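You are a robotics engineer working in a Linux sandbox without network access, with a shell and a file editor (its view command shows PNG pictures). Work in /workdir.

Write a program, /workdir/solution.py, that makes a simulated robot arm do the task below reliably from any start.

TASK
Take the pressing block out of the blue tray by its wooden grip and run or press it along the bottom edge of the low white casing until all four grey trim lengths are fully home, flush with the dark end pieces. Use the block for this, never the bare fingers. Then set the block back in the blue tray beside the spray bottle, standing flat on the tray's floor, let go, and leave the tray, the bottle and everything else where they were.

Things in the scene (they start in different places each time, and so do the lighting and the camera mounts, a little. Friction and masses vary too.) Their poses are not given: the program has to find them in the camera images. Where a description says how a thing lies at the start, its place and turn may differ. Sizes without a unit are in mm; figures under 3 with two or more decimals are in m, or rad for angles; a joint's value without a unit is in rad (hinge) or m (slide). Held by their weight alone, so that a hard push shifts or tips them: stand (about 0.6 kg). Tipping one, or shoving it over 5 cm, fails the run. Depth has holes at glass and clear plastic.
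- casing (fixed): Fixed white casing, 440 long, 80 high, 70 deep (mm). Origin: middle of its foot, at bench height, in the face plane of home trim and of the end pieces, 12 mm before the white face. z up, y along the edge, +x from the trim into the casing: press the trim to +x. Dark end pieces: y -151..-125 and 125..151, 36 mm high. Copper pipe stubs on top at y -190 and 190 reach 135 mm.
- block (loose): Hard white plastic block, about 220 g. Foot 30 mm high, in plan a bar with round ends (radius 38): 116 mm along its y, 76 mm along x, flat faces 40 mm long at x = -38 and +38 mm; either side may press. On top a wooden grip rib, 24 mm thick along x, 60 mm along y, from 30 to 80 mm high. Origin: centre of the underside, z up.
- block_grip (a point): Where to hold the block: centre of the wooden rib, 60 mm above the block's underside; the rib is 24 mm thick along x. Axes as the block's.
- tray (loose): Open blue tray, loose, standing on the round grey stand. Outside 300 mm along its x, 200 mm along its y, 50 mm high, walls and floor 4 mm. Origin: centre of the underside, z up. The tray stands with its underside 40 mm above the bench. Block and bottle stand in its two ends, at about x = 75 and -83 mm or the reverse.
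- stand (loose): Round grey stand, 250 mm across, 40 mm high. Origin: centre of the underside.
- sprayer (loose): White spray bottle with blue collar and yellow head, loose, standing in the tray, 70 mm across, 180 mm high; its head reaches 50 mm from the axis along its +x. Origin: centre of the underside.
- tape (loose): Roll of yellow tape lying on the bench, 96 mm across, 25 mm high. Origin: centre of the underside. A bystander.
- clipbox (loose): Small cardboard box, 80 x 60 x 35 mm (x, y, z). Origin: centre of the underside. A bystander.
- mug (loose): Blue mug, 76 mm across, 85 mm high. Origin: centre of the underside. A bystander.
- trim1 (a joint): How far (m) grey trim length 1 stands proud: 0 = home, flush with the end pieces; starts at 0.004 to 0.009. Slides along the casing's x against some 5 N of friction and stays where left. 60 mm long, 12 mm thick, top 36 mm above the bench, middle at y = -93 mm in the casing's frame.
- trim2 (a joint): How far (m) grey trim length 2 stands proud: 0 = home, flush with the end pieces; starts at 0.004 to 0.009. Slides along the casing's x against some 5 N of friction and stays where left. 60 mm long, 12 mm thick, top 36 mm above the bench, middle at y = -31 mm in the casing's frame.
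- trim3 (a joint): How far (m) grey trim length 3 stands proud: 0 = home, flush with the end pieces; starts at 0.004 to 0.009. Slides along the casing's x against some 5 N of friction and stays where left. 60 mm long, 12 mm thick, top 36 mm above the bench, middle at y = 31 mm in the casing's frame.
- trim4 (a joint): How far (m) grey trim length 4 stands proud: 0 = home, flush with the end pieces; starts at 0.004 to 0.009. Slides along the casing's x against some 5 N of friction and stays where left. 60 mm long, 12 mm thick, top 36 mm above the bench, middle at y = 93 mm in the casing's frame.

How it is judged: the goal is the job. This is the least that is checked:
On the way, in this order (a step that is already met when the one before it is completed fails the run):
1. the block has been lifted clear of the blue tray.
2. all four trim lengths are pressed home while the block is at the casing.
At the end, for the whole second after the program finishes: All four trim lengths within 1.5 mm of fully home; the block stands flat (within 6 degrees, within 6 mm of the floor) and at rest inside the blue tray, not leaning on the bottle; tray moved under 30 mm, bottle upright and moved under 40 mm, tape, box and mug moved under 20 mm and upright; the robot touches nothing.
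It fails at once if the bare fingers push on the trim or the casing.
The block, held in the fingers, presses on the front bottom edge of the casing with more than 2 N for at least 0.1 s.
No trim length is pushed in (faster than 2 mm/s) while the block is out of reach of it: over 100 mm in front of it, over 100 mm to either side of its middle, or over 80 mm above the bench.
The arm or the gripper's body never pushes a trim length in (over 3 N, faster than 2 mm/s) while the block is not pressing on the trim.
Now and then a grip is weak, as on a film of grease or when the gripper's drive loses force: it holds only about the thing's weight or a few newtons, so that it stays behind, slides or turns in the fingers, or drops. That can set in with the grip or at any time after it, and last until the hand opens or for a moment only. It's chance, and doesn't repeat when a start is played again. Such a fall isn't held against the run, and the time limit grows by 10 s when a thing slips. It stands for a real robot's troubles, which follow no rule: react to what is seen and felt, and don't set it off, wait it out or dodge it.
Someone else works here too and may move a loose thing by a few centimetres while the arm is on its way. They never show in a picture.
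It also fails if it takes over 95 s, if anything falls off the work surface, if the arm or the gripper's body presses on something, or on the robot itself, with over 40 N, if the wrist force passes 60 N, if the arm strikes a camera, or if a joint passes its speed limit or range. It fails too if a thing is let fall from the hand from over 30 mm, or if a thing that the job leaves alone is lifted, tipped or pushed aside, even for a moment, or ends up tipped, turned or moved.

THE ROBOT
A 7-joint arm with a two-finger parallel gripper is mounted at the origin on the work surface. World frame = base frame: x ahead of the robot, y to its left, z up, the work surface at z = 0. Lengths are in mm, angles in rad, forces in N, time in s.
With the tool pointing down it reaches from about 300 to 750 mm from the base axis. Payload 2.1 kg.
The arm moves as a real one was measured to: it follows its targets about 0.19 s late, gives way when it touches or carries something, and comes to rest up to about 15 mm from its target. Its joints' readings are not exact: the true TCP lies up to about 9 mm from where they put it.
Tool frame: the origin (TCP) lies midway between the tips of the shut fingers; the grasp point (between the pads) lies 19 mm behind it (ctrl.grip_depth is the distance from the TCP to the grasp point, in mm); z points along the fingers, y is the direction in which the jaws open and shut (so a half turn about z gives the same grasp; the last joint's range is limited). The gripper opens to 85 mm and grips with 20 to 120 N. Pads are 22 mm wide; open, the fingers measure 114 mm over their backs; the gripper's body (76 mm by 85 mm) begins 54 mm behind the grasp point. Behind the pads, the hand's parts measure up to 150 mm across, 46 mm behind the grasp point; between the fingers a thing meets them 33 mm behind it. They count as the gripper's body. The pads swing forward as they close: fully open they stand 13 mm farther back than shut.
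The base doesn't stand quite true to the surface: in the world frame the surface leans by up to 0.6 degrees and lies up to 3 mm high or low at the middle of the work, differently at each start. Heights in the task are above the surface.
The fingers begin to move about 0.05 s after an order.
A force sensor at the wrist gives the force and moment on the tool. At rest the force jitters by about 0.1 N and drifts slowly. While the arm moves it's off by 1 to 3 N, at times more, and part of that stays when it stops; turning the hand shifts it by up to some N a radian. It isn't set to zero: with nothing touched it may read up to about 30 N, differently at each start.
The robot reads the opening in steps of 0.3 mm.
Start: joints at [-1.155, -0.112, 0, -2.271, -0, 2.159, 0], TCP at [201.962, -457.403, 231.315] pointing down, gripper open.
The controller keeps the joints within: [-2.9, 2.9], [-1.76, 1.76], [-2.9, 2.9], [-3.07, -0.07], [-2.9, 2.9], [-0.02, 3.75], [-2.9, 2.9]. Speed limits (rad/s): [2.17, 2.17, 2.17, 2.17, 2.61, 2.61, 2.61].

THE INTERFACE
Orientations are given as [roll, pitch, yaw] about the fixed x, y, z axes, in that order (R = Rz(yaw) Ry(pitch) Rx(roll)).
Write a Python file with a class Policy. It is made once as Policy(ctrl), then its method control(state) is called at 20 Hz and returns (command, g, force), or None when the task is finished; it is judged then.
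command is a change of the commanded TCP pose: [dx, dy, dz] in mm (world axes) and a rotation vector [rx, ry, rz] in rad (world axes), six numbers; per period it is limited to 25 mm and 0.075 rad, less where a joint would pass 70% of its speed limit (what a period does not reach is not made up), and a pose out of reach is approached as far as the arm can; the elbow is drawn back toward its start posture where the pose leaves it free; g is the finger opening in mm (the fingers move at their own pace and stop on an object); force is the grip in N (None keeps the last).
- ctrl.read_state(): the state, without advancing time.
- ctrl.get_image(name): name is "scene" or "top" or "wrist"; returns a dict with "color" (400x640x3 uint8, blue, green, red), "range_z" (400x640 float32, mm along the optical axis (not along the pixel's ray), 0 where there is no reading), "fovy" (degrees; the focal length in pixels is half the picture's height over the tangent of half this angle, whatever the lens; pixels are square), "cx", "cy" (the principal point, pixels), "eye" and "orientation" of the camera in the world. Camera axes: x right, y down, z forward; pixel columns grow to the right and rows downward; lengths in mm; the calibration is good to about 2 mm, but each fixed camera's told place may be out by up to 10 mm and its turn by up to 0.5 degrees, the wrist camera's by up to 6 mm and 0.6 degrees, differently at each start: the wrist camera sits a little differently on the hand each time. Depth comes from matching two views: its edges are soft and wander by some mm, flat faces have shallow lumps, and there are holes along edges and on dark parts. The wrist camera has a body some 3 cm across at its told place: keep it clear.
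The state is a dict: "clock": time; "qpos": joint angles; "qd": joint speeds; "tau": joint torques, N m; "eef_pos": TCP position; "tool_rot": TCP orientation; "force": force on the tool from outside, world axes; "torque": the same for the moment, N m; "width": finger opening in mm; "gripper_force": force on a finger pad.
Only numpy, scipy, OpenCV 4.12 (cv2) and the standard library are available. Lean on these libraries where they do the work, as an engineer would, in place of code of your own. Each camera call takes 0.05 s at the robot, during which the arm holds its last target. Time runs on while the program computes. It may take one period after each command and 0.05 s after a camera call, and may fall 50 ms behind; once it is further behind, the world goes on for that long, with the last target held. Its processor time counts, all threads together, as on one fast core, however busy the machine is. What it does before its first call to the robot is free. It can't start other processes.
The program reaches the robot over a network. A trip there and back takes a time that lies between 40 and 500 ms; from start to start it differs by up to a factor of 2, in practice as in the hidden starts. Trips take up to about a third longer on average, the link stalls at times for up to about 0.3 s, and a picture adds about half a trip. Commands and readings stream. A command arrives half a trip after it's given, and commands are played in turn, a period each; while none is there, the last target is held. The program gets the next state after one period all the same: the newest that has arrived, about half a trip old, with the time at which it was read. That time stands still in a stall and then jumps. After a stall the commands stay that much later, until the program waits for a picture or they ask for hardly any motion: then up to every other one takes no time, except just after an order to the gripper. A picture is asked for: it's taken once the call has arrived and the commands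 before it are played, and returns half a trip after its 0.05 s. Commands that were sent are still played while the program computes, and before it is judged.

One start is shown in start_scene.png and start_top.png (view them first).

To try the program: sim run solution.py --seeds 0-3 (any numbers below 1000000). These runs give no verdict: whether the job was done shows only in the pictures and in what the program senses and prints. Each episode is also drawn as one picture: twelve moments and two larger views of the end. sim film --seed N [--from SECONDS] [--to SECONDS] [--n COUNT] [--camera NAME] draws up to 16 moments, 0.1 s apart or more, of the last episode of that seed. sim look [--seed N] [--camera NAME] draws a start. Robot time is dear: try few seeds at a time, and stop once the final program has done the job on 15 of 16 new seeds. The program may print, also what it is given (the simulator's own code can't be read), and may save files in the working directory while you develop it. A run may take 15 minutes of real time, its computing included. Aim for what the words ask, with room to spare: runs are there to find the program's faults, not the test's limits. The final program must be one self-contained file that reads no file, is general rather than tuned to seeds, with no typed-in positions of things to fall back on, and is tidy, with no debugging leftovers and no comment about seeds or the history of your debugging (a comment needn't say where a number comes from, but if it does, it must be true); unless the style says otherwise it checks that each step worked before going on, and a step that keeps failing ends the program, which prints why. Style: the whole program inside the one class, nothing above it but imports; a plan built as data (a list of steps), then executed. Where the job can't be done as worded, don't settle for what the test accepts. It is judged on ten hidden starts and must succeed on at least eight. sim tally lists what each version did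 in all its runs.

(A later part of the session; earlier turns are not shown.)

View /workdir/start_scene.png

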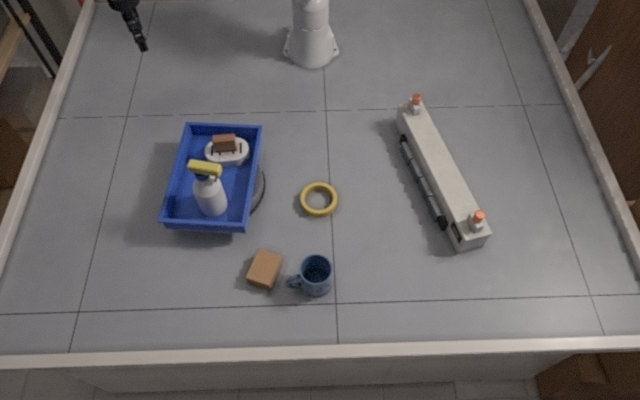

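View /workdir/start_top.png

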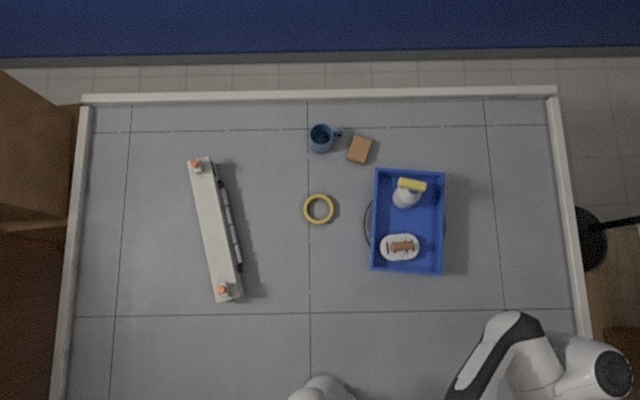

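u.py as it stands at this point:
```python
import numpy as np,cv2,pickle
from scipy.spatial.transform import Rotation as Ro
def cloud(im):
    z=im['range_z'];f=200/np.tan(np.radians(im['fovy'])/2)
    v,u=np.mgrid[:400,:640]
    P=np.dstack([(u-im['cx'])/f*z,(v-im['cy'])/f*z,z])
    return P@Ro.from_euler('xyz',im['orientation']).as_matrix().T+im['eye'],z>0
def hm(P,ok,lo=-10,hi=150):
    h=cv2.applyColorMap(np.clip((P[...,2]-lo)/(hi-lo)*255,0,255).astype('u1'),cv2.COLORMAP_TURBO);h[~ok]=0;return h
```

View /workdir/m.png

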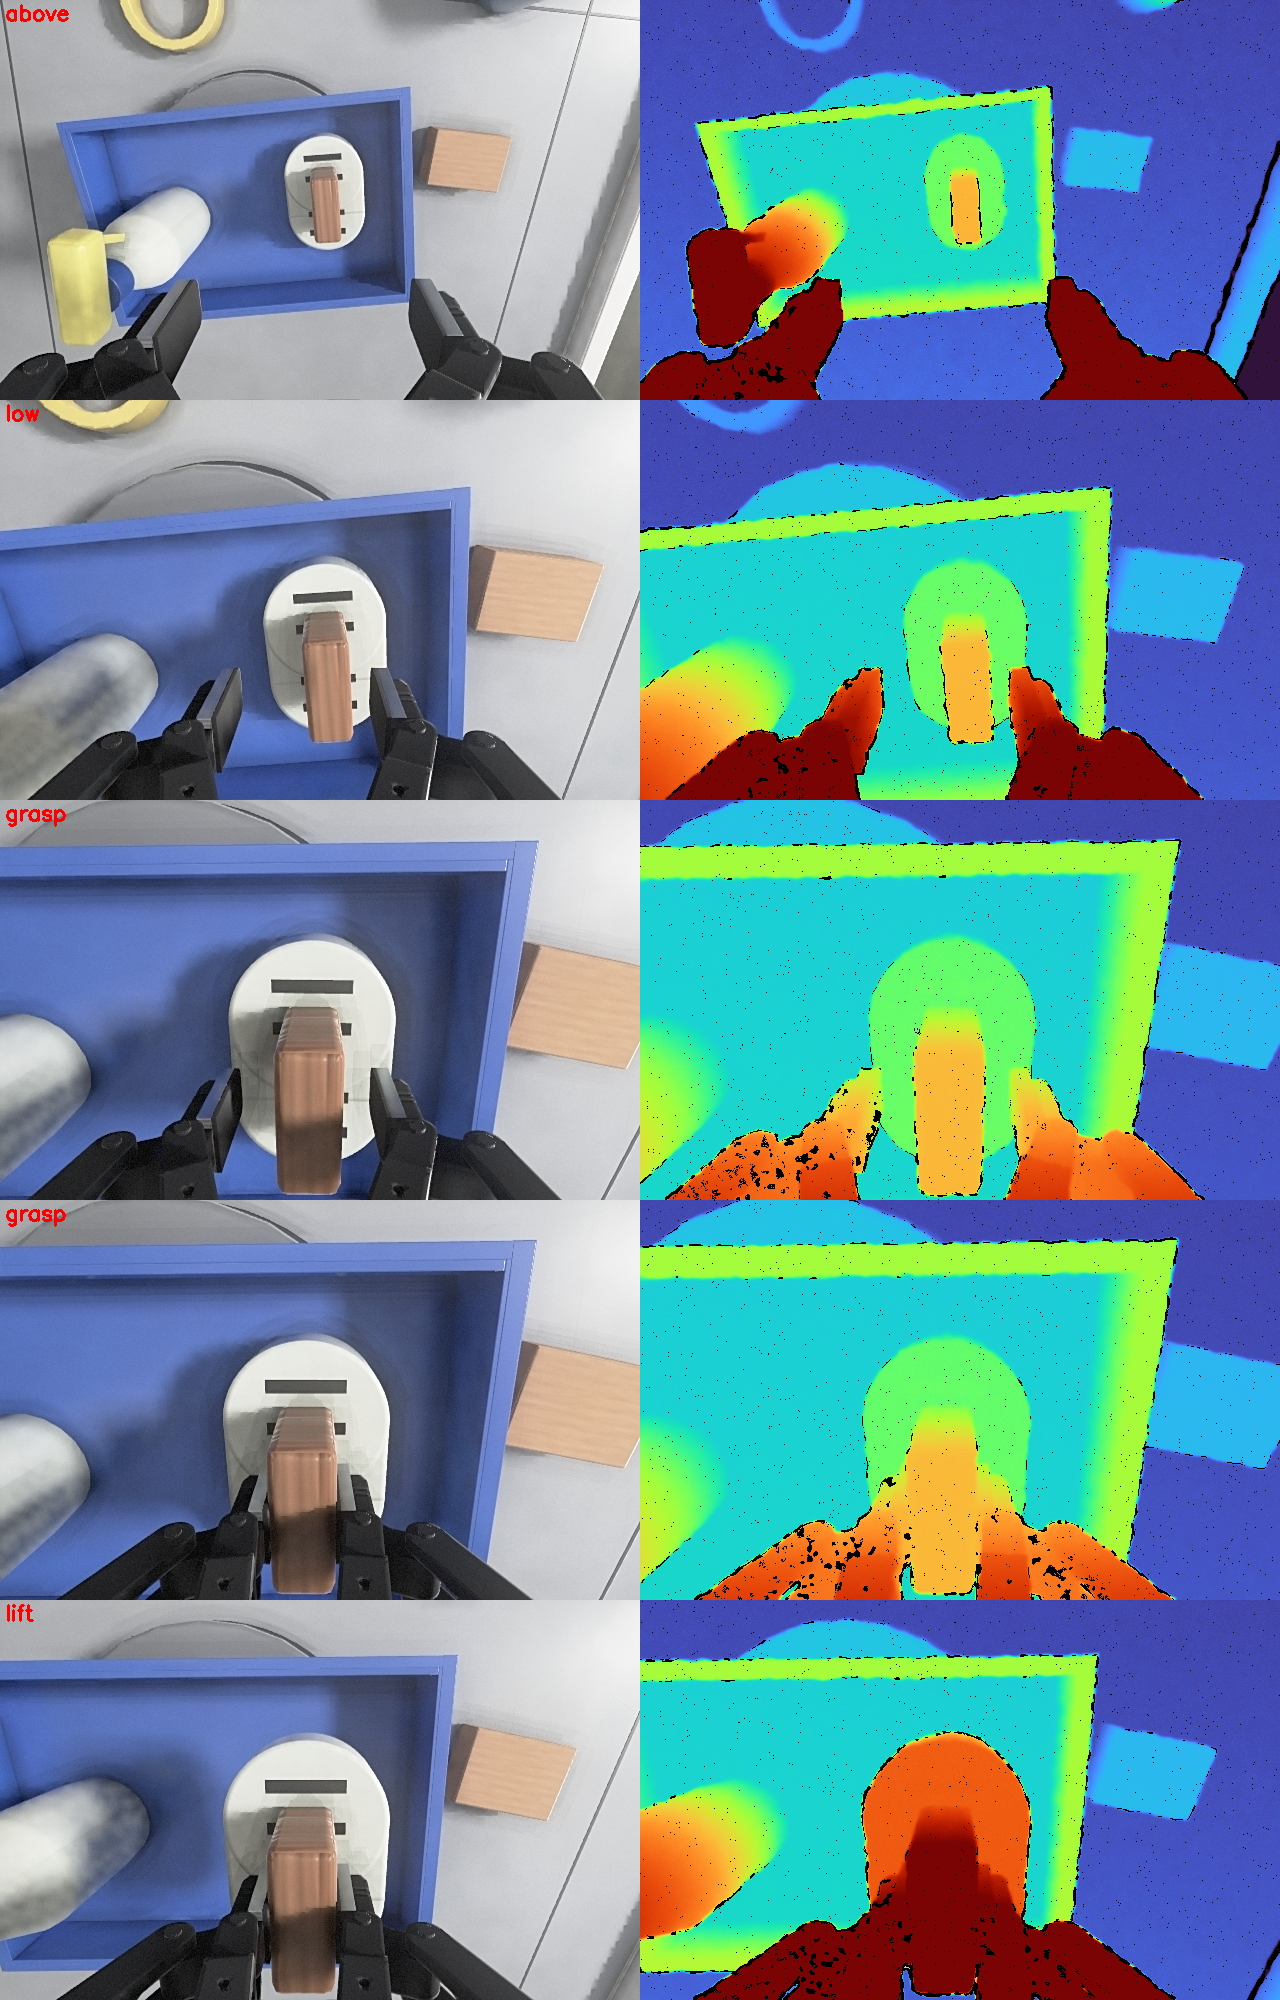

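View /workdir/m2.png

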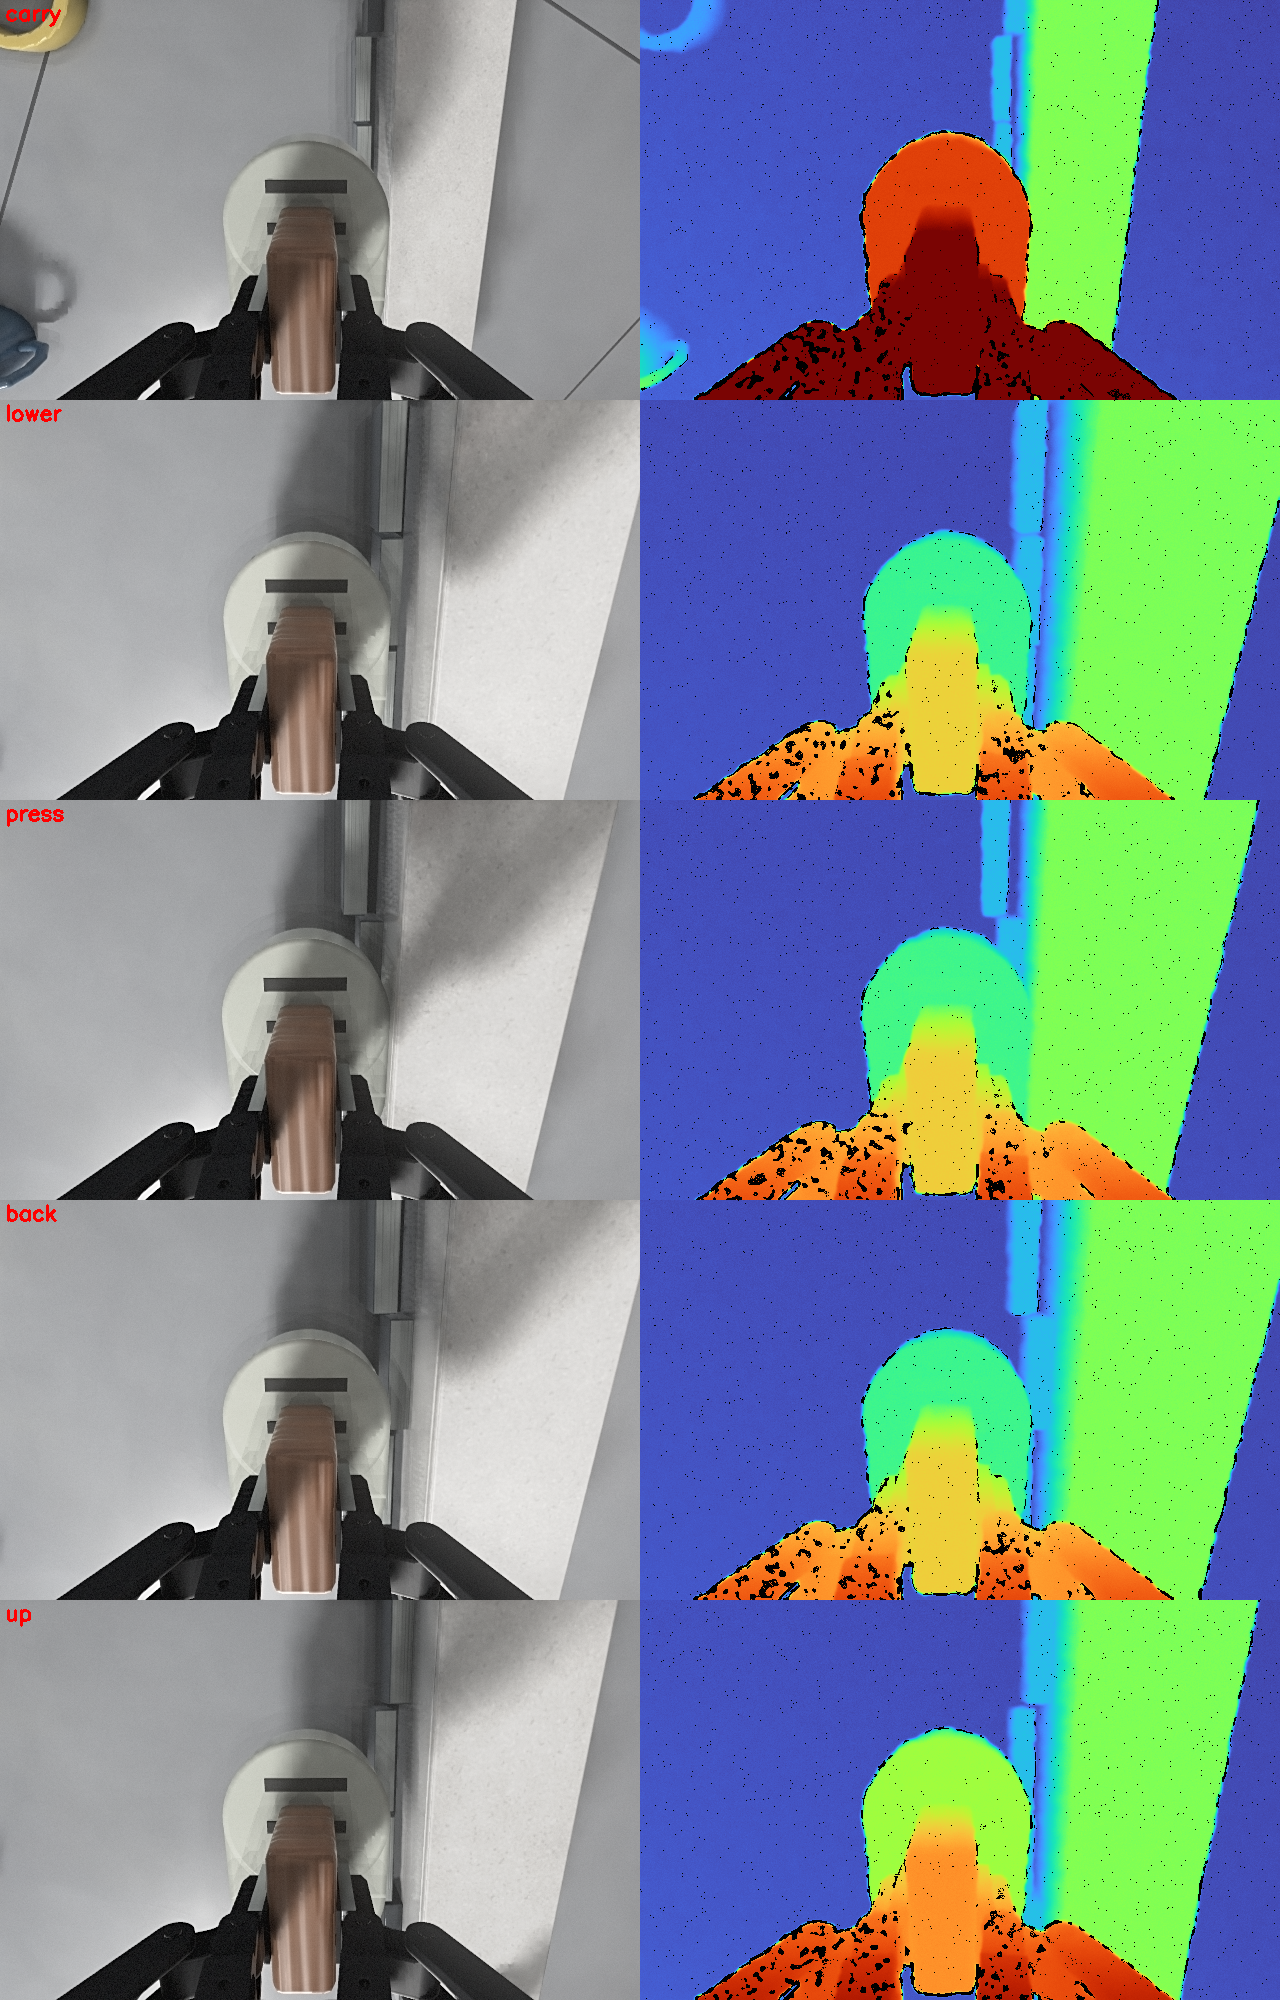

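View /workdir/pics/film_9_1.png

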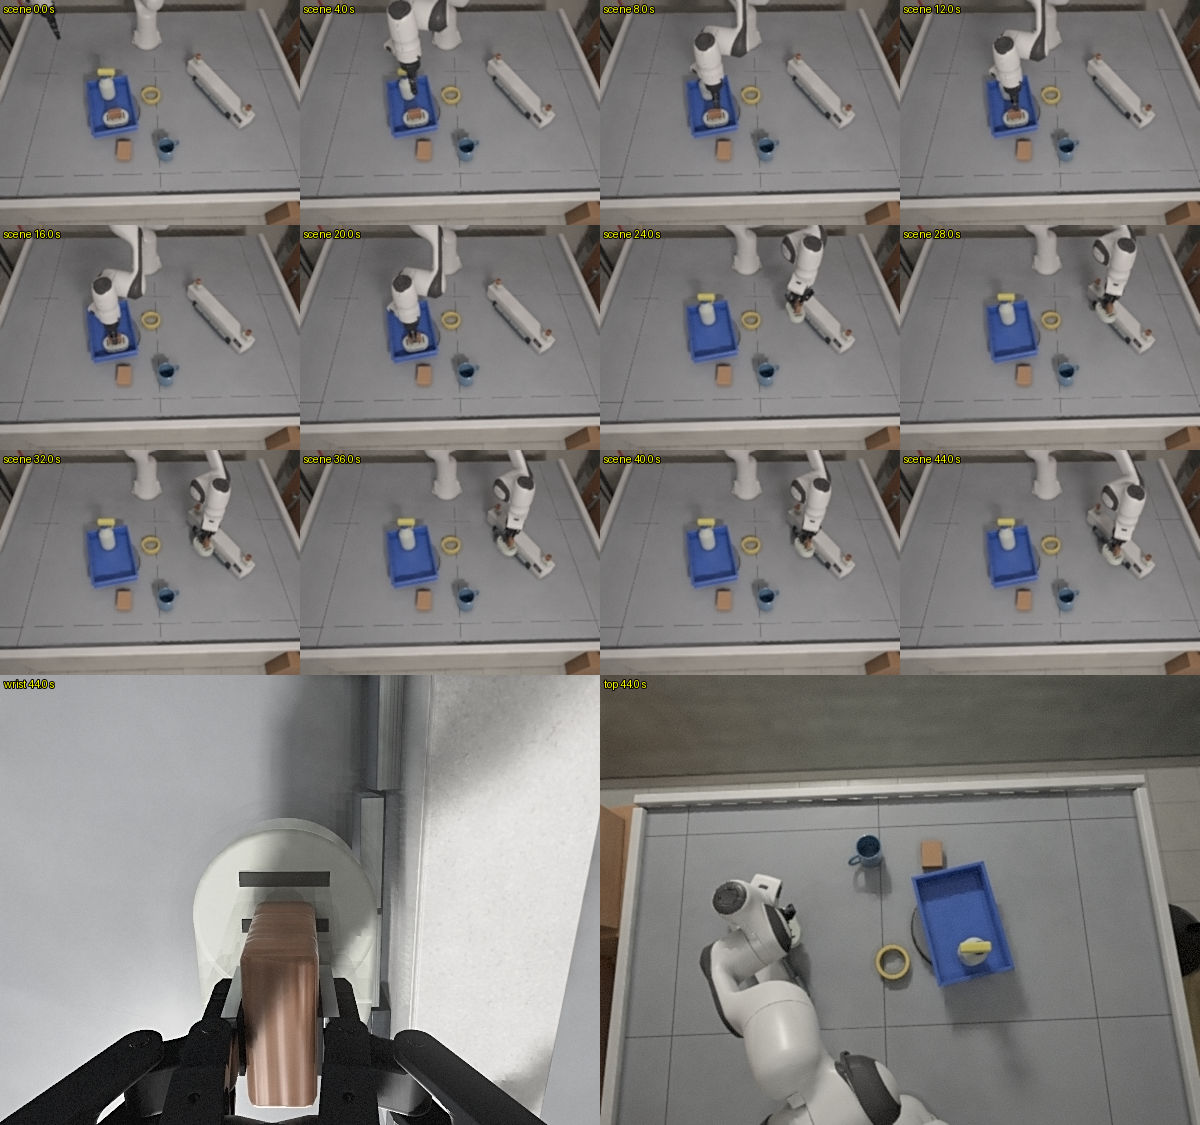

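```bash
cd /workdir; cat > t3.py <<'E'
from u import *
np.set_printoptions(suppress=True,linewidth=200,precision=1)
L,I=pickle.load(open('d/probe.pkl','rb'))
ca=.5046;ey=np.array([np.cos(ca),np.sin(ca),0]);ex=np.array([-ey[1],ey[0],0]);B=np.array([ex,ey,[0,0,1]])
for i,l in enumerate(L):
    if l['tag'] in('low2','grasp','lift','press','back') and i%2==0:
        w=(Ro.from_euler('xyz',l['cr'])*Ro.from_euler('xyz',l['tool_rot']).inv()).as_rotvec()
        print(i,l['tag'],round(l['clock'],2),B@l['cp'],B@l['eef_pos'],B@np.degrees(w),B@l['force'],(B@l['torque']*10),round(l['width'],1),round(l['gripper_force']))
E
python3 t3.py
```

```text
210 low2 11.06 [-410.3  447.1  151.5] [-411.5  444.8  148.6] [-1.5 -0.   0.6] [-5.4 -1.8 -2.5] [-0.7  0.   0.2] 55.0 0
212 low2 11.5 [-414.8  446.5  151.2] [-411.4  444.8  148.6] [-1.3  0.   1.3] [-5.5 -1.8 -2.5] [-0.7  0.1  0.4] 55.0 0
214 low2 11.6 [-421.4  445.5  150.8] [-411.5  444.8  148.6] [-0.9  0.   2.4] [-5.5 -1.8 -2.5] [-0.6  0.1  0.4] 55.0 0
216 low2 11.7 [-428.1  444.5  150.3] [-411.5  444.8  148.6] [-0.5  0.1  3.6] [-5.5 -1.9 -2.6] [-0.8  0.2  0.3] 55.0 0
218 low2 11.8 [-432.6  443.8  150. ] [-411.9  444.4  148.6] [-0.2  0.1  4.1] [-5.2 -1.8 -2.7] [-0.9  0.4  0.3] 55.0 0
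220 low2 11.89 [-433.2  443.7  150. ] [-413.5  443.   148.6] [-0.2  0.2  3.6] [-4.9 -1.8 -2.4] [-0.8  0.4  0.3] 55.0 0
222 low2 12.0 [-433.2  443.7  150. ] [-417.1  440.8  149. ] [-0.2  0.3  2.7] [-5.8 -2.1 -3. ] [-0.4  0.6  0.2] 55.0 0
224 low2 12.09 [-433.2  443.7  150. ] [-421.9  440.1  149.6] [-0.2  0.5  1.9] [-5.5 -1.9 -2.8] [-0.5  0.1  0.3] 55.0 0
226 low2 12.2 [-433.2  443.7  150. ] [-427.1  440.4  149.5] [-0.1  0.7  1.2] [-5.4 -2.  -2.2] [-0.6 -0.2  0.3] 55.0 0
228 low2 12.3 [-433.2  443.7  150. ] [-429.6  441.   148.6] [-0.1  0.7  0.9] [-5.7 -2.  -2. ] [-0.6 -0.1  0.3] 55.0 0
230 low2 12.38 [-433.2  443.7  150. ] [-430.2  441.5  147.9] [-0.1  0.7  0.7] [-5.5 -2.  -2.7] [-0.8  0.3  0.2] 55.0 0
232 low2 12.49 [-433.2  443.7  150. ] [-430.4  441.7  147.4] [-0.1  0.7  0.7] [-5.3 -2.2 -2.1] [-0.6  0.2  0.2] 55.0 0
234 low2 12.6 [-433.2  443.7  150. ] [-430.6  441.8  147.5] [-0.1  0.7  0.7] [-5.3 -2.3 -2. ] [-0.5  0.2  0.2] 55.0 0
236 low2 12.69 [-433.2  443.7  150. ] [-430.6  441.9  147.6] [-0.1  0.7  0.7] [-5.1 -2.3 -1.9] [-0.5  0.   0.1] 55.0 0
238 low2 12.79 [-433.6  444.   150.4] [-430.6  441.9  147.6] [-0.1  0.8  0.8] [-5.1 -2.3 -2. ] [-0.5  0.2  0.2] 55.0 0
240 low2 12.9 [-435.4  445.2  152. ] [-430.6  441.9  147.6] [-0.2  1.3  1.2] [-5.1 -2.1 -2.1] [-0.7  0.3  0.1] 55.0 0
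242 low2 12.99 [-435.9  445.5  152.4] [-430.6  441.9  147.6] [-0.2  1.4  1.3] [-5.2 -2.2 -2. ] [-0.6  0.2  0.3] 55.0 0
244 low2 13.08 [-435.9  445.5  152.4] [-430.6  441.9  147.7] [-0.2  1.4  1.3] [-5.1 -2.2 -2.1] [-0.5  0.3  0.1] 55.0 0
246 low2 13.2 [-435.9  445.5  152.4] [-431.1  442.2  148.1] [-0.2  1.4  1.1] [-5.  -2.5 -2.1] [-0.6  0.5  0.2] 55.0 0
248 low2 13.3 [-435.9  445.5  152.4] [-432.1  442.6  149.2] [-0.3  1.4  0.7] [-5.  -1.7 -2.3] [-0.7  0.3  0.4] 55.0 0
250 low2 13.39 [-435.9  445.5  152.4] [-433.4  443.2  150.2] [-0.3  1.3  0.6] [-5.4 -1.9 -2.4] [-0.7  0.1  0.2] 55.0 0
252 low2 13.5 [-435.9  445.5  152.4] [-434.3  443.5  150.5] [-0.3  1.3  0.5] [-5.3 -1.9 -2.1] [-0.6  0.3  0.2] 55.0 0
254 low2 13.6 [-435.9  445.5  152.4] [-434.5  443.6  150.3] [-0.3  1.3  0.5] [-5.5 -1.9 -2.5] [-0.7  0.2  0.2] 55.0 0
256 low2 13.7 [-435.9  445.5  152.4] [-434.5  443.6  150. ] [-0.3  1.3  0.5] [-5.3 -1.9 -2.7] [-0.7  0.3  0.3] 55.0 0
258 low2 13.8 [-435.9  445.5  152.4] [-434.5  443.6  149.9] [-0.3  1.3  0.4] [-5.3 -1.8 -2.6] [-0.7  0.2  0.3] 55.0 0
260 grasp 13.9 [-435.8  445.5  152.1] [-434.5  443.6  149.9] [-0.3  1.3  0.4] [-5.2 -1.8 -2.7] [-0.6  0.3  0.3] 55.0 0
262 grasp 14.0 [-435.7  445.4  149.8] [-434.5  443.6  149.9] [-0.3  1.3  0.4] [-5.3 -1.8 -2.6] [-0.7  0.2  0.3] 55.0 0
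264 grasp 14.1 [-435.6  445.3  145.7] [-434.6  443.6  149.9] [-0.3  1.2  0.4] [-5.2 -1.9 -2.6] [-0.6  0.3  0.3] 55.0 0
266 grasp 14.2 [-435.3  445.1  140.1] [-434.6  443.5  149.9] [-0.3  1.2  0.3] [-5.3 -1.7 -2.6] [-0.6  0.3  0.1] 55.0 0
268 grasp 14.3 [-435.   444.9  133.5] [-434.6  443.5  149.7] [-0.3  1.1  0.2] [-5.3 -1.9 -2.5] [-0.7  0.2  0.3] 55.0 0
270 grasp 14.4 [-434.7  444.7  126.2] [-434.4  443.3  148.7] [-0.4  0.9  0.2] [-5.2 -2.2 -2.1] [-0.7  0.2  0.2] 55.0 0
272 grasp 14.5 [-434.4  444.5  118.8] [-433.8  442.7  146.1] [-0.5  0.7  0.1] [-4.8 -2.1 -2.8] [-0.7  0.1  0.2] 55.0 0
274 grasp 14.6 [-434.1  444.3  111.5] [-432.9  441.8  141.8] [-0.8  0.3 -0. ] [-5.3 -1.4 -2.6] [-0.9  0.   0.3] 55.0 0
276 grasp 14.69 [-433.8  444.1  104.9] [-432.   440.9  136.7] [-1.1 -0.1 -0.1] [-5.5 -2.  -2.3] [-0.7  0.2  0.3] 55.0 0
278 grasp 14.8 [-433.5  443.9   99.3] [-432.1  441.1  129.7] [-1.2 -0.2 -0.1] [-5.8 -1.8 -2.3] [-0.9 -0.1  0.3] 55.0 0
280 grasp 14.9 [-433.3  443.8   95.2] [-432.3  441.5  122.2] [-1.1 -0.3 -0.2] [-5.6 -2.1 -2.4] [-1.  -0.   0.2] 55.0 0
282 grasp 15.0 [-433.2  443.7   92.9] [-432.2  441.5  114.3] [-1.1 -0.3 -0.2] [-6.3 -2.  -2.1] [-1.  -0.   0.3] 55.0 0
284 grasp 15.1 [-433.2  443.7   92.6] [-432.   441.3  107. ] [-1.1 -0.4 -0.2] [-6.  -2.8 -2.2] [-0.9 -0.2  0.2] 55.0 0
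286 grasp 15.2 [-433.2  443.7   92.6] [-431.7  441.1  100.7] [-1.1 -0.4 -0.2] [-5.7 -2.2 -3.4] [-0.8  0.1  0.3] 55.0 0
288 grasp 15.3 [-433.2  443.7   92.6] [-431.5  440.9   96. ] [-1.1 -0.4 -0.2] [-5.  -2.2 -3.2] [-0.9  0.   0.2] 55.0 0
290 grasp 15.4 [-433.2  443.7   92.6] [-431.5  440.8   93.2] [-1.1 -0.4 -0.2] [-5.6 -1.9 -2.7] [-0.8 -0.   0.3] 55.0 0
292 grasp 15.5 [-433.2  443.7   92.6] [-431.5  440.8   92.2] [-1.1 -0.4 -0.2] [-5.8 -1.9 -2.7] [-0.9 -0.1  0.3] 55.0 0
294 grasp 15.53 [-433.2  443.7   92.6] [-431.5  440.8   92.2] [-1.1 -0.4 -0.2] [-5.6 -2.  -2.6] [-0.8  0.   0.3] 55.0 0
296 grasp 15.7 [-433.2  443.7   92.6] [-431.6  440.9   92.2] [-1.1 -0.4 -0.2] [-5.8 -2.2 -2.7] [-0.9 -0.1  0.3] 55.0 0
298 grasp 15.79 [-433.2  443.7   92.6] [-431.7  440.9   92.3] [-1.  -0.4 -0.2] [-5.7 -2.1 -2.7] [-0.9 -0.   0.3] 55.0 0
300 grasp 15.89 [-433.2  443.7   92.6] [-431.6  440.9   92.3] [-1.  -0.4 -0.2] [-5.6 -2.2 -2.7] [-0.8 -0.1  0.2] 55.0 0
302 grasp 16.0 [-433.5  444.1   92.7] [-431.7  440.9   92.3] [-1.2 -0.4 -0.3] [-5.6 -2.3 -2.7] [-0.9 -0.1  0.3] 55.0 0
304 grasp 16.1 [-434.6  446.1   92.9] [-431.7  440.9   92.3] [-1.9 -0.6 -0.4] [-5.6 -2.3 -2.5] [-1.   0.   0.2] 55.0 0
306 grasp 16.19 [-434.8  446.5   93. ] [-431.7  440.9   92.3] [-2.1 -0.7 -0.5] [-5.6 -2.3 -2.5] [-0.8  0.   0.2] 55.0 0
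308 grasp 16.29 [-434.8  446.5   93. ] [-431.7  440.9   92.3] [-2.1 -0.7 -0.5] [-5.5 -2.3 -2.6] [-0.8  0.   0.1] 55.0 0
310 grasp 16.39 [-434.8  446.5   93. ] [-432.3  441.5   92.5] [-2.  -0.6 -0.5] [-5.5 -2.3 -2.7] [-0.7  0.3  0.2] 55.0 0
312 grasp 16.49 [-434.8  446.5   93. ] [-433.6  443.    92.8] [-1.6 -0.3 -0.5] [-5.4 -2.2 -2.7] [-1.  -0.1  0.2] 55.0 0
314 grasp 16.59 [-434.8  446.5   93. ] [-434.2  443.7   92.7] [-1.4 -0.1 -0.4] [-5.3 -2.1 -2.5] [-0.8  0.1  0.2] 55.0 0
316 grasp 16.68 [-434.8  446.5   93. ] [-434.3  443.8   92.6] [-1.4 -0.1 -0.4] [-5.2 -2.2 -2.3] [-0.6  0.1  0. ] 55.0 0
318 grasp 16.79 [-434.8  446.5   93. ] [-434.4  443.8   92.6] [-1.4 -0.1 -0.4] [-5.2 -2.3 -2.4] [-0.7  0.1  0.2] 55.0 0
320 grasp 16.9 [-434.8  446.5   93. ] [-434.3  443.9   92.5] [-1.4 -0.1 -0.4] [-5.2 -2.2 -2.4] [-0.5  0.3  0.2] 55.0 0
322 grasp 17.0 [-434.8  446.5   93. ] [-434.4  443.9   92.6] [-1.4 -0.1 -0.4] [-5.2 -2.3 -2.3] [-0.7  0.2  0.1] 55.0 0
324 grasp 17.09 [-434.8  446.5   93. ] [-434.3  443.9   92.5] [-1.4 -0.1 -0.4] [-5.2 -2.4 -2.4] [-0.6  0.2  0.2] 55.0 0
326 grasp 17.53 [-434.8  446.5   93. ] [-434.4  443.9   92.6] [-1.4 -0.1 -0.4] [-5.3 -2.3 -2.4] [-0.7  0.2  0.3] 55.0 0
328 grasp 17.63 [-434.8  446.5   93. ] [-434.4  443.9   92.6] [-1.4 -0.1 -0.4] [-5.2 -2.2 -2.4] [-0.6  0.2  0.2] 55.0 0
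330 grasp 17.73 [-434.8  446.5   93. ] [-434.4  443.9   92.5] [-1.4 -0.1 -0.4] [-5.2 -2.2 -2.5] [-0.6  0.1  0.2] 45.6 0
332 grasp 17.83 [-434.8  446.5   93. ] [-434.4  443.9   92.6] [-1.4 -0.1 -0.4] [-5.1 -2.2 -2.5] [-0.7  0.1  0.2] 30.4 0
334 grasp 17.93 [-434.8  446.5   93. ] [-434.8  444.4   93.2] [-1.2  0.  -0.4] [-5.3 -1.7 -3.4] [-1.6 -0.4  0.2] 23.1 79
336 grasp 18.02 [-434.8  446.5   93. ] [-434.7  444.2   92.9] [-1.3  0.  -0.4] [-4.9 -2.8 -1.7] [-0.2  0.8  0.2] 23.1 79
338 grasp 18.12 [-434.8  446.5   93. ] [-434.7  444.2   92.8] [-1.3  0.  -0.4] [-5.  -2.7 -1.4] [-0.   1.1  0.1] 23.1 79
340 grasp 18.23 [-434.8  446.5   93. ] [-434.6  444.2   92.9] [-1.3  0.  -0.4] [-5.  -2.7 -1.3] [0.  1.2 0.2] 23.1 79
342 grasp 18.33 [-434.8  446.5   93. ] [-434.7  444.2   92.9] [-1.3  0.  -0.4] [-5.  -2.7 -1.4] [-0.   1.1  0.1] 23.1 79
344 grasp 18.43 [-434.8  446.5   93. ] [-434.7  444.2   92.9] [-1.3  0.  -0.4] [-4.9 -2.8 -1.3] [-0.   1.2  0. ] 23.1 79
346 grasp 18.53 [-434.8  446.5   93. ] [-434.7  444.2   92.9] [-1.3  0.  -0.4] [-4.9 -2.7 -1.3] [0.  1.1 0.1] 23.1 79
348 grasp 18.63 [-434.8  446.5   93. ] [-434.7  444.1   92.9] [-1.3  0.  -0.4] [-4.9 -2.7 -1.3] [0.1 1.2 0.1] 23.1 79
350 grasp 18.73 [-434.8  446.5   93. ] [-434.7  444.2   92.9] [-1.3  0.  -0.4] [-5.1 -2.7 -1.4] [0.  1.1 0.1] 23.1 79
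352 grasp 18.83 [-434.8  446.5   93. ] [-434.7  444.2   92.9] [-1.3  0.  -0.4] [-4.8 -2.8 -1.3] [0.1 1.1 0.1] 23.1 79
354 lift 18.93 [-434.8  446.5   93.4] [-434.7  444.2   92.9] [-1.3  0.  -0.4] [-5.  -2.7 -1.3] [0.  1.1 0. ] 23.1 79
356 lift 19.35 [-434.7  446.4   96.7] [-434.7  444.2   92.9] [-1.2  0.  -0.4] [-5.  -2.7 -1.4] [-0.   1.1  0.2] 23.1 79
358 lift 19.46 [-434.6  446.2  102.7] [-434.7  444.2   92.9] [-1.1  0.1 -0.4] [-5.  -2.7 -1.4] [-0.   1.1  0.1] 23.1 79
360 lift 19.54 [-434.5  445.9  110.9] [-434.6  444.2   92.9] [-1.1  0.1 -0.4] [-5.1 -2.8 -1.3] [-0.   1.2  0.1] 23.1 79
362 lift 19.65 [-434.3  445.6  120.5] [-434.7  444.2   92.9] [-0.9  0.1 -0.3] [-5.  -2.7 -1.4] [-0.   1.3  0.1] 23.1 79
364 lift 19.75 [-434.1  445.3  131.1] [-434.7  444.2   93. ] [-0.8  0.2 -0.3] [-5.4 -2.4 -3.8] [-1.   0.2  0.1] 23.1 79
366 lift 19.86 [-433.9  444.9  141.9] [-434.9  444.3   93.5] [-0.6  0.2 -0.3] [-5.5 -2.5 -5. ] [-0.5  0.3  0.2] 23.1 79
368 lift 19.95 [-433.7  444.6  152.5] [-435.7  445.1   96.4] [-0.3  0.5 -0.2] [-5.4 -2.1 -4.9] [-0.5  0.2  0.3] 23.1 79
370 lift 20.05 [-433.6  444.3  162.1] [-436.5  445.7  103. ] [-0.   0.7 -0.2] [-5.2 -2.6 -5.2] [-0.6  0.3  0.1] 23.1 79
372 lift 20.15 [-433.4  444.   170.2] [-436.7  445.8  113.1] [ 0.   0.8 -0.2] [-5.2 -2.3 -4.3] [-0.6  0.3  0.2] 23.1 79
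374 lift 20.24 [-433.3  443.8  176.3] [-436.8  445.6  124.1] [ 0.1  0.8 -0.1] [-5.1 -1.8 -4.4] [-0.5  0.3  0.2] 23.1 79
376 lift 20.36 [-433.2  443.7  179.6] [-436.7  445.2  138.3] [ 0.   0.8 -0.1] [-5.1 -2.3 -3.9] [-0.6  0.3  0.2] 23.1 79
378 lift 20.44 [-433.2  443.7  180. ] [-436.5  444.9  147.6] [-0.   0.8 -0.1] [-5.4 -1.3 -4.5] [-0.5  0.3  0.2] 23.1 79
380 lift 20.55 [-433.2  443.7  180. ] [-436.2  444.5  157.7] [-0.1  0.7 -0.1] [-5.7 -2.1 -3.6] [-0.5  0.2  0.2] 23.1 79
382 lift 20.65 [-433.2  443.7  180. ] [-436.   444.1  164.7] [-0.1  0.7 -0.1] [-5.6 -2.3 -3.7] [-0.5  0.3  0.3] 23.1 79
384 lift 20.76 [-433.2  443.7  180. ] [-435.9  443.9  169.2] [-0.1  0.7 -0.1] [-5.6 -2.5 -3.6] [-0.5  0.2  0.2] 23.1 79
386 lift 20.86 [-433.2  443.7  180. ] [-435.9  443.8  170.6] [-0.1  0.7 -0.1] [-5.7 -2.3 -4. ] [-0.6  0.3  0.2] 23.1 79
388 lift 20.96 [-433.2  443.7  180. ] [-435.7  443.7  170.5] [-0.2  0.7 -0.1] [-5.5 -2.2 -4.2] [-0.6  0.2  0.2] 23.1 79
390 lift 21.06 [-433.2  443.7  180. ] [-435.6  443.7  170.5] [-0.2  0.7 -0.1] [-5.6 -2.2 -4.3] [-0.5  0.3  0.2] 23.1 79
392 lift 21.15 [-433.2  443.7  180. ] [-435.6  443.6  170.5] [-0.2  0.7 -0.1] [-5.6 -2.1 -4.4] [-0.5  0.3  0.1] 23.1 79
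394 lift 21.26 [-433.2  443.7  180. ] [-435.7  443.6  170.5] [-0.2  0.7 -0.1] [-5.7 -2.1 -4.3] [-0.6  0.2  0.2] 23.1 79
578 press 31.75 [ 13.8 545.7  14.5] [ 11.4 548.7  83.3] [ 1.1 -0.2 -0.1] [ -5.6 -12.7  42.7] [40.  13.8  3.5] 23.1 85
580 press 32.18 [ 15.3 545.7  14.5] [ 11.4 548.8  83.3] [ 1.1 -0.2 -0.2] [ -5.5 -12.9  43.2] [40.5 14.   3.4] 23.1 85
582 press 32.27 [ 16.8 545.7  14.5] [ 11.4 548.8  83.2] [ 1.1 -0.2 -0.2] [ -5.5 -12.9  43.3] [40.5 14.   3.5] 23.1 85
584 press 32.38 [ 18.3 545.7  14.5] [ 11.4 548.8  83.3] [ 1.1 -0.2 -0.2] [ -5.6 -12.8  43.3] [40.4 13.5  3.4] 23.1 85
586 press 32.48 [ 19.8 545.7  14.5] [ 11.5 548.8  83.3] [ 1.1 -0.2 -0.2] [ -6.2 -12.9  43.2] [40.4 11.3  3.4] 23.1 85
588 press 32.58 [ 21.3 545.7  14.5] [ 11.6 548.8  83.3] [ 1.1 -0.2 -0.2] [ -6.8 -13.   43.3] [40.4  9.2  3.3] 23.1 85
590 press 32.67 [ 22.8 545.7  14.5] [ 11.9 549.4  83.5] [ 1.2 -0.1 -0.2] [ -7.2 -10.9  39.5] [34.5  6.7  3. ] 23.1 85
592 press 32.77 [ 24.3 545.7  14.5] [ 12.1 549.7  83.5] [ 1.3 -0.1 -0.3] [ -7.7 -11.2  40.2] [35.6  4.6  3.1] 23.1 85
594 press 32.88 [ 25.8 545.7  14.5] [ 12.2 549.7  83.5] [ 1.3 -0.1 -0.3] [ -8.5 -11.3  41. ] [36.2  3.1  3.1] 23.1 85
596 press 32.98 [ 27.3 545.7  14.5] [ 12.5 549.9  83.6] [ 1.3 -0.1 -0.3] [ -9.1 -10.6  40.3] [34.5  0.6  3. ] 23.1 85
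598 press 33.08 [ 28.8 545.7  14.5] [ 12.6 550.1  83.6] [ 1.4 -0.1 -0.4] [ -9.9 -11.   40.6] [35.2 -1.6  3.2] 23.1 85
600 press 33.18 [ 30.3 545.7  14.5] [ 12.9 550.3  83.7] [ 1.4 -0.  -0.4] [-10.  -10.1  40.2] [33.5 -2.2  3. ] 23.1 85
602 press 33.28 [ 31.8 545.7  14.5] [ 13.2 550.4  83.7] [ 1.4 -0.  -0.4] [-10.8 -10.1  40.6] [34.2 -4.3  3.1] 23.1 85
604 press 33.38 [ 33.3 545.7  14.5] [ 13.5 550.6  83.8] [ 1.5  0.  -0.5] [-10.9  -9.6  39.5] [32.6 -4.9  3. ] 23.1 85
606 press 33.48 [ 34.8 545.7  14.5] [ 14.6 551.6  83.6] [ 1.7 -0.  -0.6] [-9.4 -9.8 40.6] [32.8 -0.3  2.9] 23.1 85
608 press 33.58 [ 36.3 545.7  14.5] [ 15.9 551.8  83.6] [ 1.7  0.  -0.7] [-10.9  -8.9  39.8] [30.9 -6.3  2.7] 23.1 85
610 press 33.67 [ 37.8 545.7  14.5] [ 16.7 551.9  83.7] [ 1.8  0.  -0.7] [-11.2  -8.5  39.9] [31.1 -6.7  2.6] 23.1 85
612 press 33.77 [ 39.3 545.7  14.5] [ 17.7 551.9  83.7] [ 1.8  0.  -0.7] [-11.5  -8.3  39.8] [31.2 -7.1  2.7] 23.1 85
614 press 33.88 [ 40.8 545.7  14.5] [ 19.  551.9  83.7] [ 1.8  0.  -0.7] [-11.6  -8.8  40.1] [31.2 -7.5  2.7] 23.1 85
616 press 33.98 [ 42.3 545.7  14.5] [ 20.3 551.8  83.7] [ 1.8  0.  -0.7] [-12.   -8.5  39.9] [31.1 -7.8  2.7] 23.1 85
618 press 34.08 [ 43.8 545.7  14.5] [ 21.6 551.8  83.8] [ 1.8  0.  -0.7] [-12.1  -8.4  40.2] [30.8 -8.5  2.7] 23.1 85
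620 press 34.18 [ 45.3 545.7  14.5] [ 22.7 552.3  83.9] [ 1.9  0.  -0.7] [-13.3  -7.5  39.6] [ 29.6 -14.4   3.1] 23.1 85
622 press 34.28 [ 46.8 545.7  14.5] [ 22.7 552.4  83.9] [ 1.9  0.1 -0.7] [-13.3  -7.8  39.6] [ 30.3 -13.6   3.1] 23.1 85
624 press 34.38 [ 48.3 545.7  14.5] [ 22.8 552.3  83.9] [ 1.9  0.1 -0.7] [-13.9  -8.1  40.1] [ 31.1 -15.2   3.2] 23.1 85
626 press 34.48 [ 49.8 545.7  14.5] [ 23.6 552.6  83.9] [ 1.9  0.1 -0.7] [-13.3  -6.7  38.8] [ 27.7 -12.8   2.5] 23.1 85
628 press 34.58 [ 51.3 545.7  14.5] [ 25.2 553.3  84. ] [ 2.   0.1 -0.7] [-12.8  -6.4  39.3] [ 27.5 -12.3   2.5] 23.1 85
630 press 34.67 [ 52.8 545.7  14.5] [ 27.5 554.8  83.8] [ 2.2  0.1 -0.6] [-12.1  -9.6  45.5] [32.9 -9.1  2. ] 23.1 86
632 press 34.77 [ 54.3 545.7  14.5] [ 30.7 556.3  83.8] [ 2.4  0.  -0.5] [-15.4  -6.9  40.7] [ 22.7 -25.3   1. ] 23.1 86
634 press 34.88 [ 55.8 545.7  14.5] [ 30.7 556.4  83.8] [ 2.5  0.1 -0.5] [-13.5  -7.6  39.6] [ 26.  -16.5   1.8] 23.1 85
636 press 34.98 [ 57.3 545.7  14.5] [ 30.7 556.3  83.8] [ 2.4  0.1 -0.5] [-14.6  -7.6  40.1] [ 26.2 -20.2   2. ] 23.1 85
638 press 35.08 [ 58.8 545.7  14.5] [ 30.8 556.4  83.8] [ 2.5  0.1 -0.5] [-15.3  -7.8  40.4] [ 26.9 -21.9   2.2] 23.1 85
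640 press 35.18 [ 60.3 545.7  14.5] [ 30.8 556.4  83.8] [ 2.5  0.1 -0.5] [-15.9  -8.2  40.8] [ 27.7 -23.8   2.4] 23.1 85
642 press 35.28 [ 61.8 545.7  14.5] [ 30.9 556.4  83.9] [ 2.5  0.1 -0.5] [-16.5  -8.4  41.1] [ 28.4 -25.5   2.6] 23.1 85
644 press 35.38 [ 63.3 545.7  14.5] [ 31.  556.4  83.8] [ 2.5  0.2 -0.5] [-17.2  -8.7  41.4] [ 29.2 -27.3   2.7] 23.1 85
646 press 35.47 [ 64.8 545.7  14.5] [ 31.  556.4  83.9] [ 2.5  0.2 -0.5] [-17.7  -9.   41.7] [ 29.9 -28.7   2.8] 23.1 85
648 press 35.57 [ 66.3 545.7  14.5] [ 31.  556.4  83.9] [ 2.5  0.2 -0.5] [-18.3  -9.3  42.1] [ 30.7 -30.1   2.8] 23.1 86
650 press 35.68 [ 67.8 545.7  14.5] [ 31.1 556.5  83.9] [ 2.5  0.3 -0.5] [-19.1  -9.5  42.7] [ 31.6 -31.7   2.9] 23.1 86
652 press 35.77 [ 69.3 545.7  14.5] [ 31.2 556.5  84. ] [ 2.5  0.3 -0.5] [-19.6  -9.8  42.9] [ 32.3 -32.7   3.1] 23.1 86
654 press 35.88 [ 70.8 545.7  14.5] [ 31.2 556.5  83.9] [ 2.5  0.4 -0.5] [-20.3 -10.   43.3] [ 33.2 -34.3   3.3] 23.1 86
656 press 35.98 [ 72.3 545.7  14.5] [ 31.3 556.5  84. ] [ 2.5  0.4 -0.5] [-20.8 -10.1  43.3] [ 33.4 -35.6   3.4] 23.1 86
658 press 36.08 [ 73.8 545.7  14.5] [ 31.3 556.6  84. ] [ 2.5  0.5 -0.5] [-21.6 -10.4  43.6] [ 34.1 -37.    3.4] 23.1 86
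660 press 36.18 [ 75.3 545.7  14.5] [ 31.4 556.6  84. ] [ 2.5  0.5 -0.5] [-22.1 -10.6  43.9] [ 34.4 -38.5   3.4] 23.1 86
662 press 36.27 [ 76.8 545.7  14.5] [ 31.4 556.6  84. ] [ 2.5  0.6 -0.5] [-22.5 -10.7  43.8] [ 34.7 -39.6   3.5] 23.1 86
664 press 36.37 [ 78.3 545.7  14.5] [ 31.5 556.6  84.1] [ 2.5  0.6 -0.6] [-23.3 -10.9  44. ] [ 35.3 -41.2   3.6] 23.1 86
666 press 36.48 [ 79.8 545.7  14.5] [ 31.5 556.6  84.1] [ 2.5  0.7 -0.6] [-23.9 -10.7  43.8] [ 35.2 -43.3   3.7] 23.1 86
668 press 36.57 [ 81.3 545.7  14.5] [ 31.6 556.7  84.1] [ 2.5  0.8 -0.6] [-24.4 -10.7  43.5] [ 35.6 -44.2   3.6] 23.1 86
670 press 36.67 [ 82.8 545.7  14.5] [ 31.6 556.7  84.2] [ 2.6  0.8 -0.6] [-25.3 -11.   44.1] [ 36.2 -46.4   3.6] 23.1 86
672 press 36.77 [ 83.5 545.7  14.5] [ 31.7 556.7  84.3] [ 2.6  0.9 -0.6] [-25.8 -11.   44.2] [ 36.9 -47.8   3.7] 23.1 86
674 press 36.88 [ 83.5 545.7  14.5] [ 31.8 556.8  84.3] [ 2.6  0.9 -0.6] [-26.3 -11.1  43.9] [ 36.6 -49.5   3.8] 23.1 86
676 press 36.98 [ 83.5 545.7  14.5] [ 31.8 556.8  84.3] [ 2.6  1.  -0.6] [-27.1 -11.5  44.6] [ 37.7 -51.5   3.6] 23.1 86
678 press 37.08 [ 83.5 545.7  14.5] [ 31.9 556.8  84.3] [ 2.6  1.1 -0.6] [-27.6 -11.6  44.8] [ 38.1 -52.7   3.6] 23.1 86
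680 press 37.18 [ 83.5 545.7  14.5] [ 31.9 556.8  84.4] [ 2.6  1.1 -0.6] [-27.5 -11.4  44.6] [ 37.9 -52.8   3.6] 23.1 86
682 press 37.28 [ 83.5 545.7  14.5] [ 31.9 556.9  84.4] [ 2.6  1.1 -0.6] [-27.5 -11.6  44.6] [ 38.  -52.6   3.5] 23.1 86
684 press 37.38 [ 83.5 545.7  14.5] [ 31.9 556.8  84.4] [ 2.6  1.1 -0.6] [-27.5 -11.4  44.5] [ 38.2 -52.6   3.4] 23.1 86
686 press 37.48 [ 83.5 545.7  14.5] [ 31.9 556.8  84.4] [ 2.6  1.1 -0.6] [-27.5 -11.4  44.6] [ 38.2 -52.5   3.4] 23.1 86
688 press 37.58 [ 83.5 545.7  14.5] [ 31.9 556.8  84.4] [ 2.6  1.1 -0.6] [-27.5 -11.5  44.5] [ 38.2 -52.5   3.4] 23.1 86
690 press 37.67 [ 83.5 545.7  14.5] [ 31.9 556.8  84.4] [ 2.6  1.1 -0.6] [-27.4 -11.4  44.6] [ 38.2 -52.3   3.4] 23.1 86
692 back 37.78 [ 83.  545.7  14.8] [ 31.9 556.8  84.4] [ 2.6  1.2 -0.6] [-27.5 -11.4  44.7] [ 38.2 -52.3   3.4] 23.1 86
694 back 38.2 [ 79.2 545.7  17.3] [ 31.9 556.8  84.4] [ 2.6  1.2 -0.6] [-27.4 -11.   44.3] [ 37.3 -52.7   3.4] 23.1 86
696 back 38.3 [ 72.3 545.8  21.7] [ 31.9 556.8  84.4] [ 2.5  1.2 -0.6] [-27.3 -11.1  44.3] [ 37.3 -52.8   3.3] 23.1 86
698 back 38.4 [ 63.3 546.   27.5] [ 31.9 556.8  84.4] [ 2.5  1.3 -0.6] [-27.3 -11.1  44.2] [ 37.3 -52.2   3.3] 23.1 86
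700 back 38.51 [ 53.  546.2  34.1] [ 31.8 556.8  84.4] [ 2.4  1.3 -0.6] [-25.7 -10.9  42.8] [ 36.8 -48.1   3.4] 23.1 86
702 back 38.61 [ 42.3 546.4  41. ] [ 31.7 556.9  84.5] [ 2.4  1.4 -0.6] [-23.  -10.4  40.3] [ 35.7 -41.    3.3] 23.1 86
704 back 38.7 [ 32.  546.5  47.6] [ 31.5 556.9  84.5] [ 2.3  1.5 -0.6] [-19.6  -9.4  37.1] [ 32.7 -32.3   3.1] 23.1 85
706 back 38.81 [ 23.  546.7  53.4] [ 31.3 556.9  84.7] [ 2.3  1.5 -0.6] [-15.2  -8.   33. ] [ 29.  -20.3   2.6] 23.1 84
708 back 38.91 [ 16.1 546.8  57.8] [ 30.9 556.9  84.7] [ 2.2  1.5 -0.4] [-10.4  -6.6  28.3] [24.8 -9.2  2.4] 23.1 84
710 back 39.01 [ 12.3 546.9  60.3] [ 30.4 556.8  84.7] [ 2.1  1.2 -0.2] [-5.6 -4.7 22.4] [18.5  3.   0.9] 23.1 83
712 back 39.11 [ 11.8 546.9  60.6] [ 29.5 556.7  84.6] [2.1 0.8 0.1] [-2.  -2.5 17.1] [11.8 12.4 -0.6] 23.1 82
714 back 39.21 [ 11.8 546.9  60.6] [ 27.3 556.7  84.4] [2.  0.4 0.4] [-1.  -2.  13.7] [ 8.2 14.2 -1.3] 23.1 82
716 back 39.3 [ 11.8 546.9  60.6] [ 23.3 556.8  84.4] [2.  0.3 0.5] [-1.3 -2.  12.2] [ 6.7 14.1 -1.2] 23.1 82
718 back 39.4 [ 11.8 546.9  60.6] [ 18.6 556.8  84.2] [2.  0.3 0.6] [-1.4 -2.2 11. ] [ 4.3 13.9 -0.9] 23.1 81
720 back 39.51 [ 11.8 546.9  60.6] [ 15.3 556.6  84. ] [2.  0.3 0.6] [-3.  -1.5 11.3] [-0.5 10.2 -0.6] 23.1 81
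722 back 39.6 [ 11.8 546.9  60.6] [ 13.8 556.6  84. ] [2.  0.3 0.6] [-3.2 -1.1 10.2] [-0.8  9.3 -0.6] 23.1 81
724 back 39.71 [ 11.8 546.9  60.6] [ 13.5 556.6  84. ] [2.  0.3 0.6] [-3.1 -1.  10. ] [-1.   8.3 -0.5] 23.1 81
726 back 39.8 [ 11.8 546.9  60.6] [ 13.5 556.6  84. ] [2.  0.3 0.6] [-2.9 -1.  10. ] [-1.1  8.7 -0.5] 23.1 81
728 back 39.85 [ 11.8 546.9  60.6] [ 13.5 556.6  84. ] [2.  0.3 0.6] [-3.  -1.   9.8] [-1.   8.8 -0.5] 23.1 81
```

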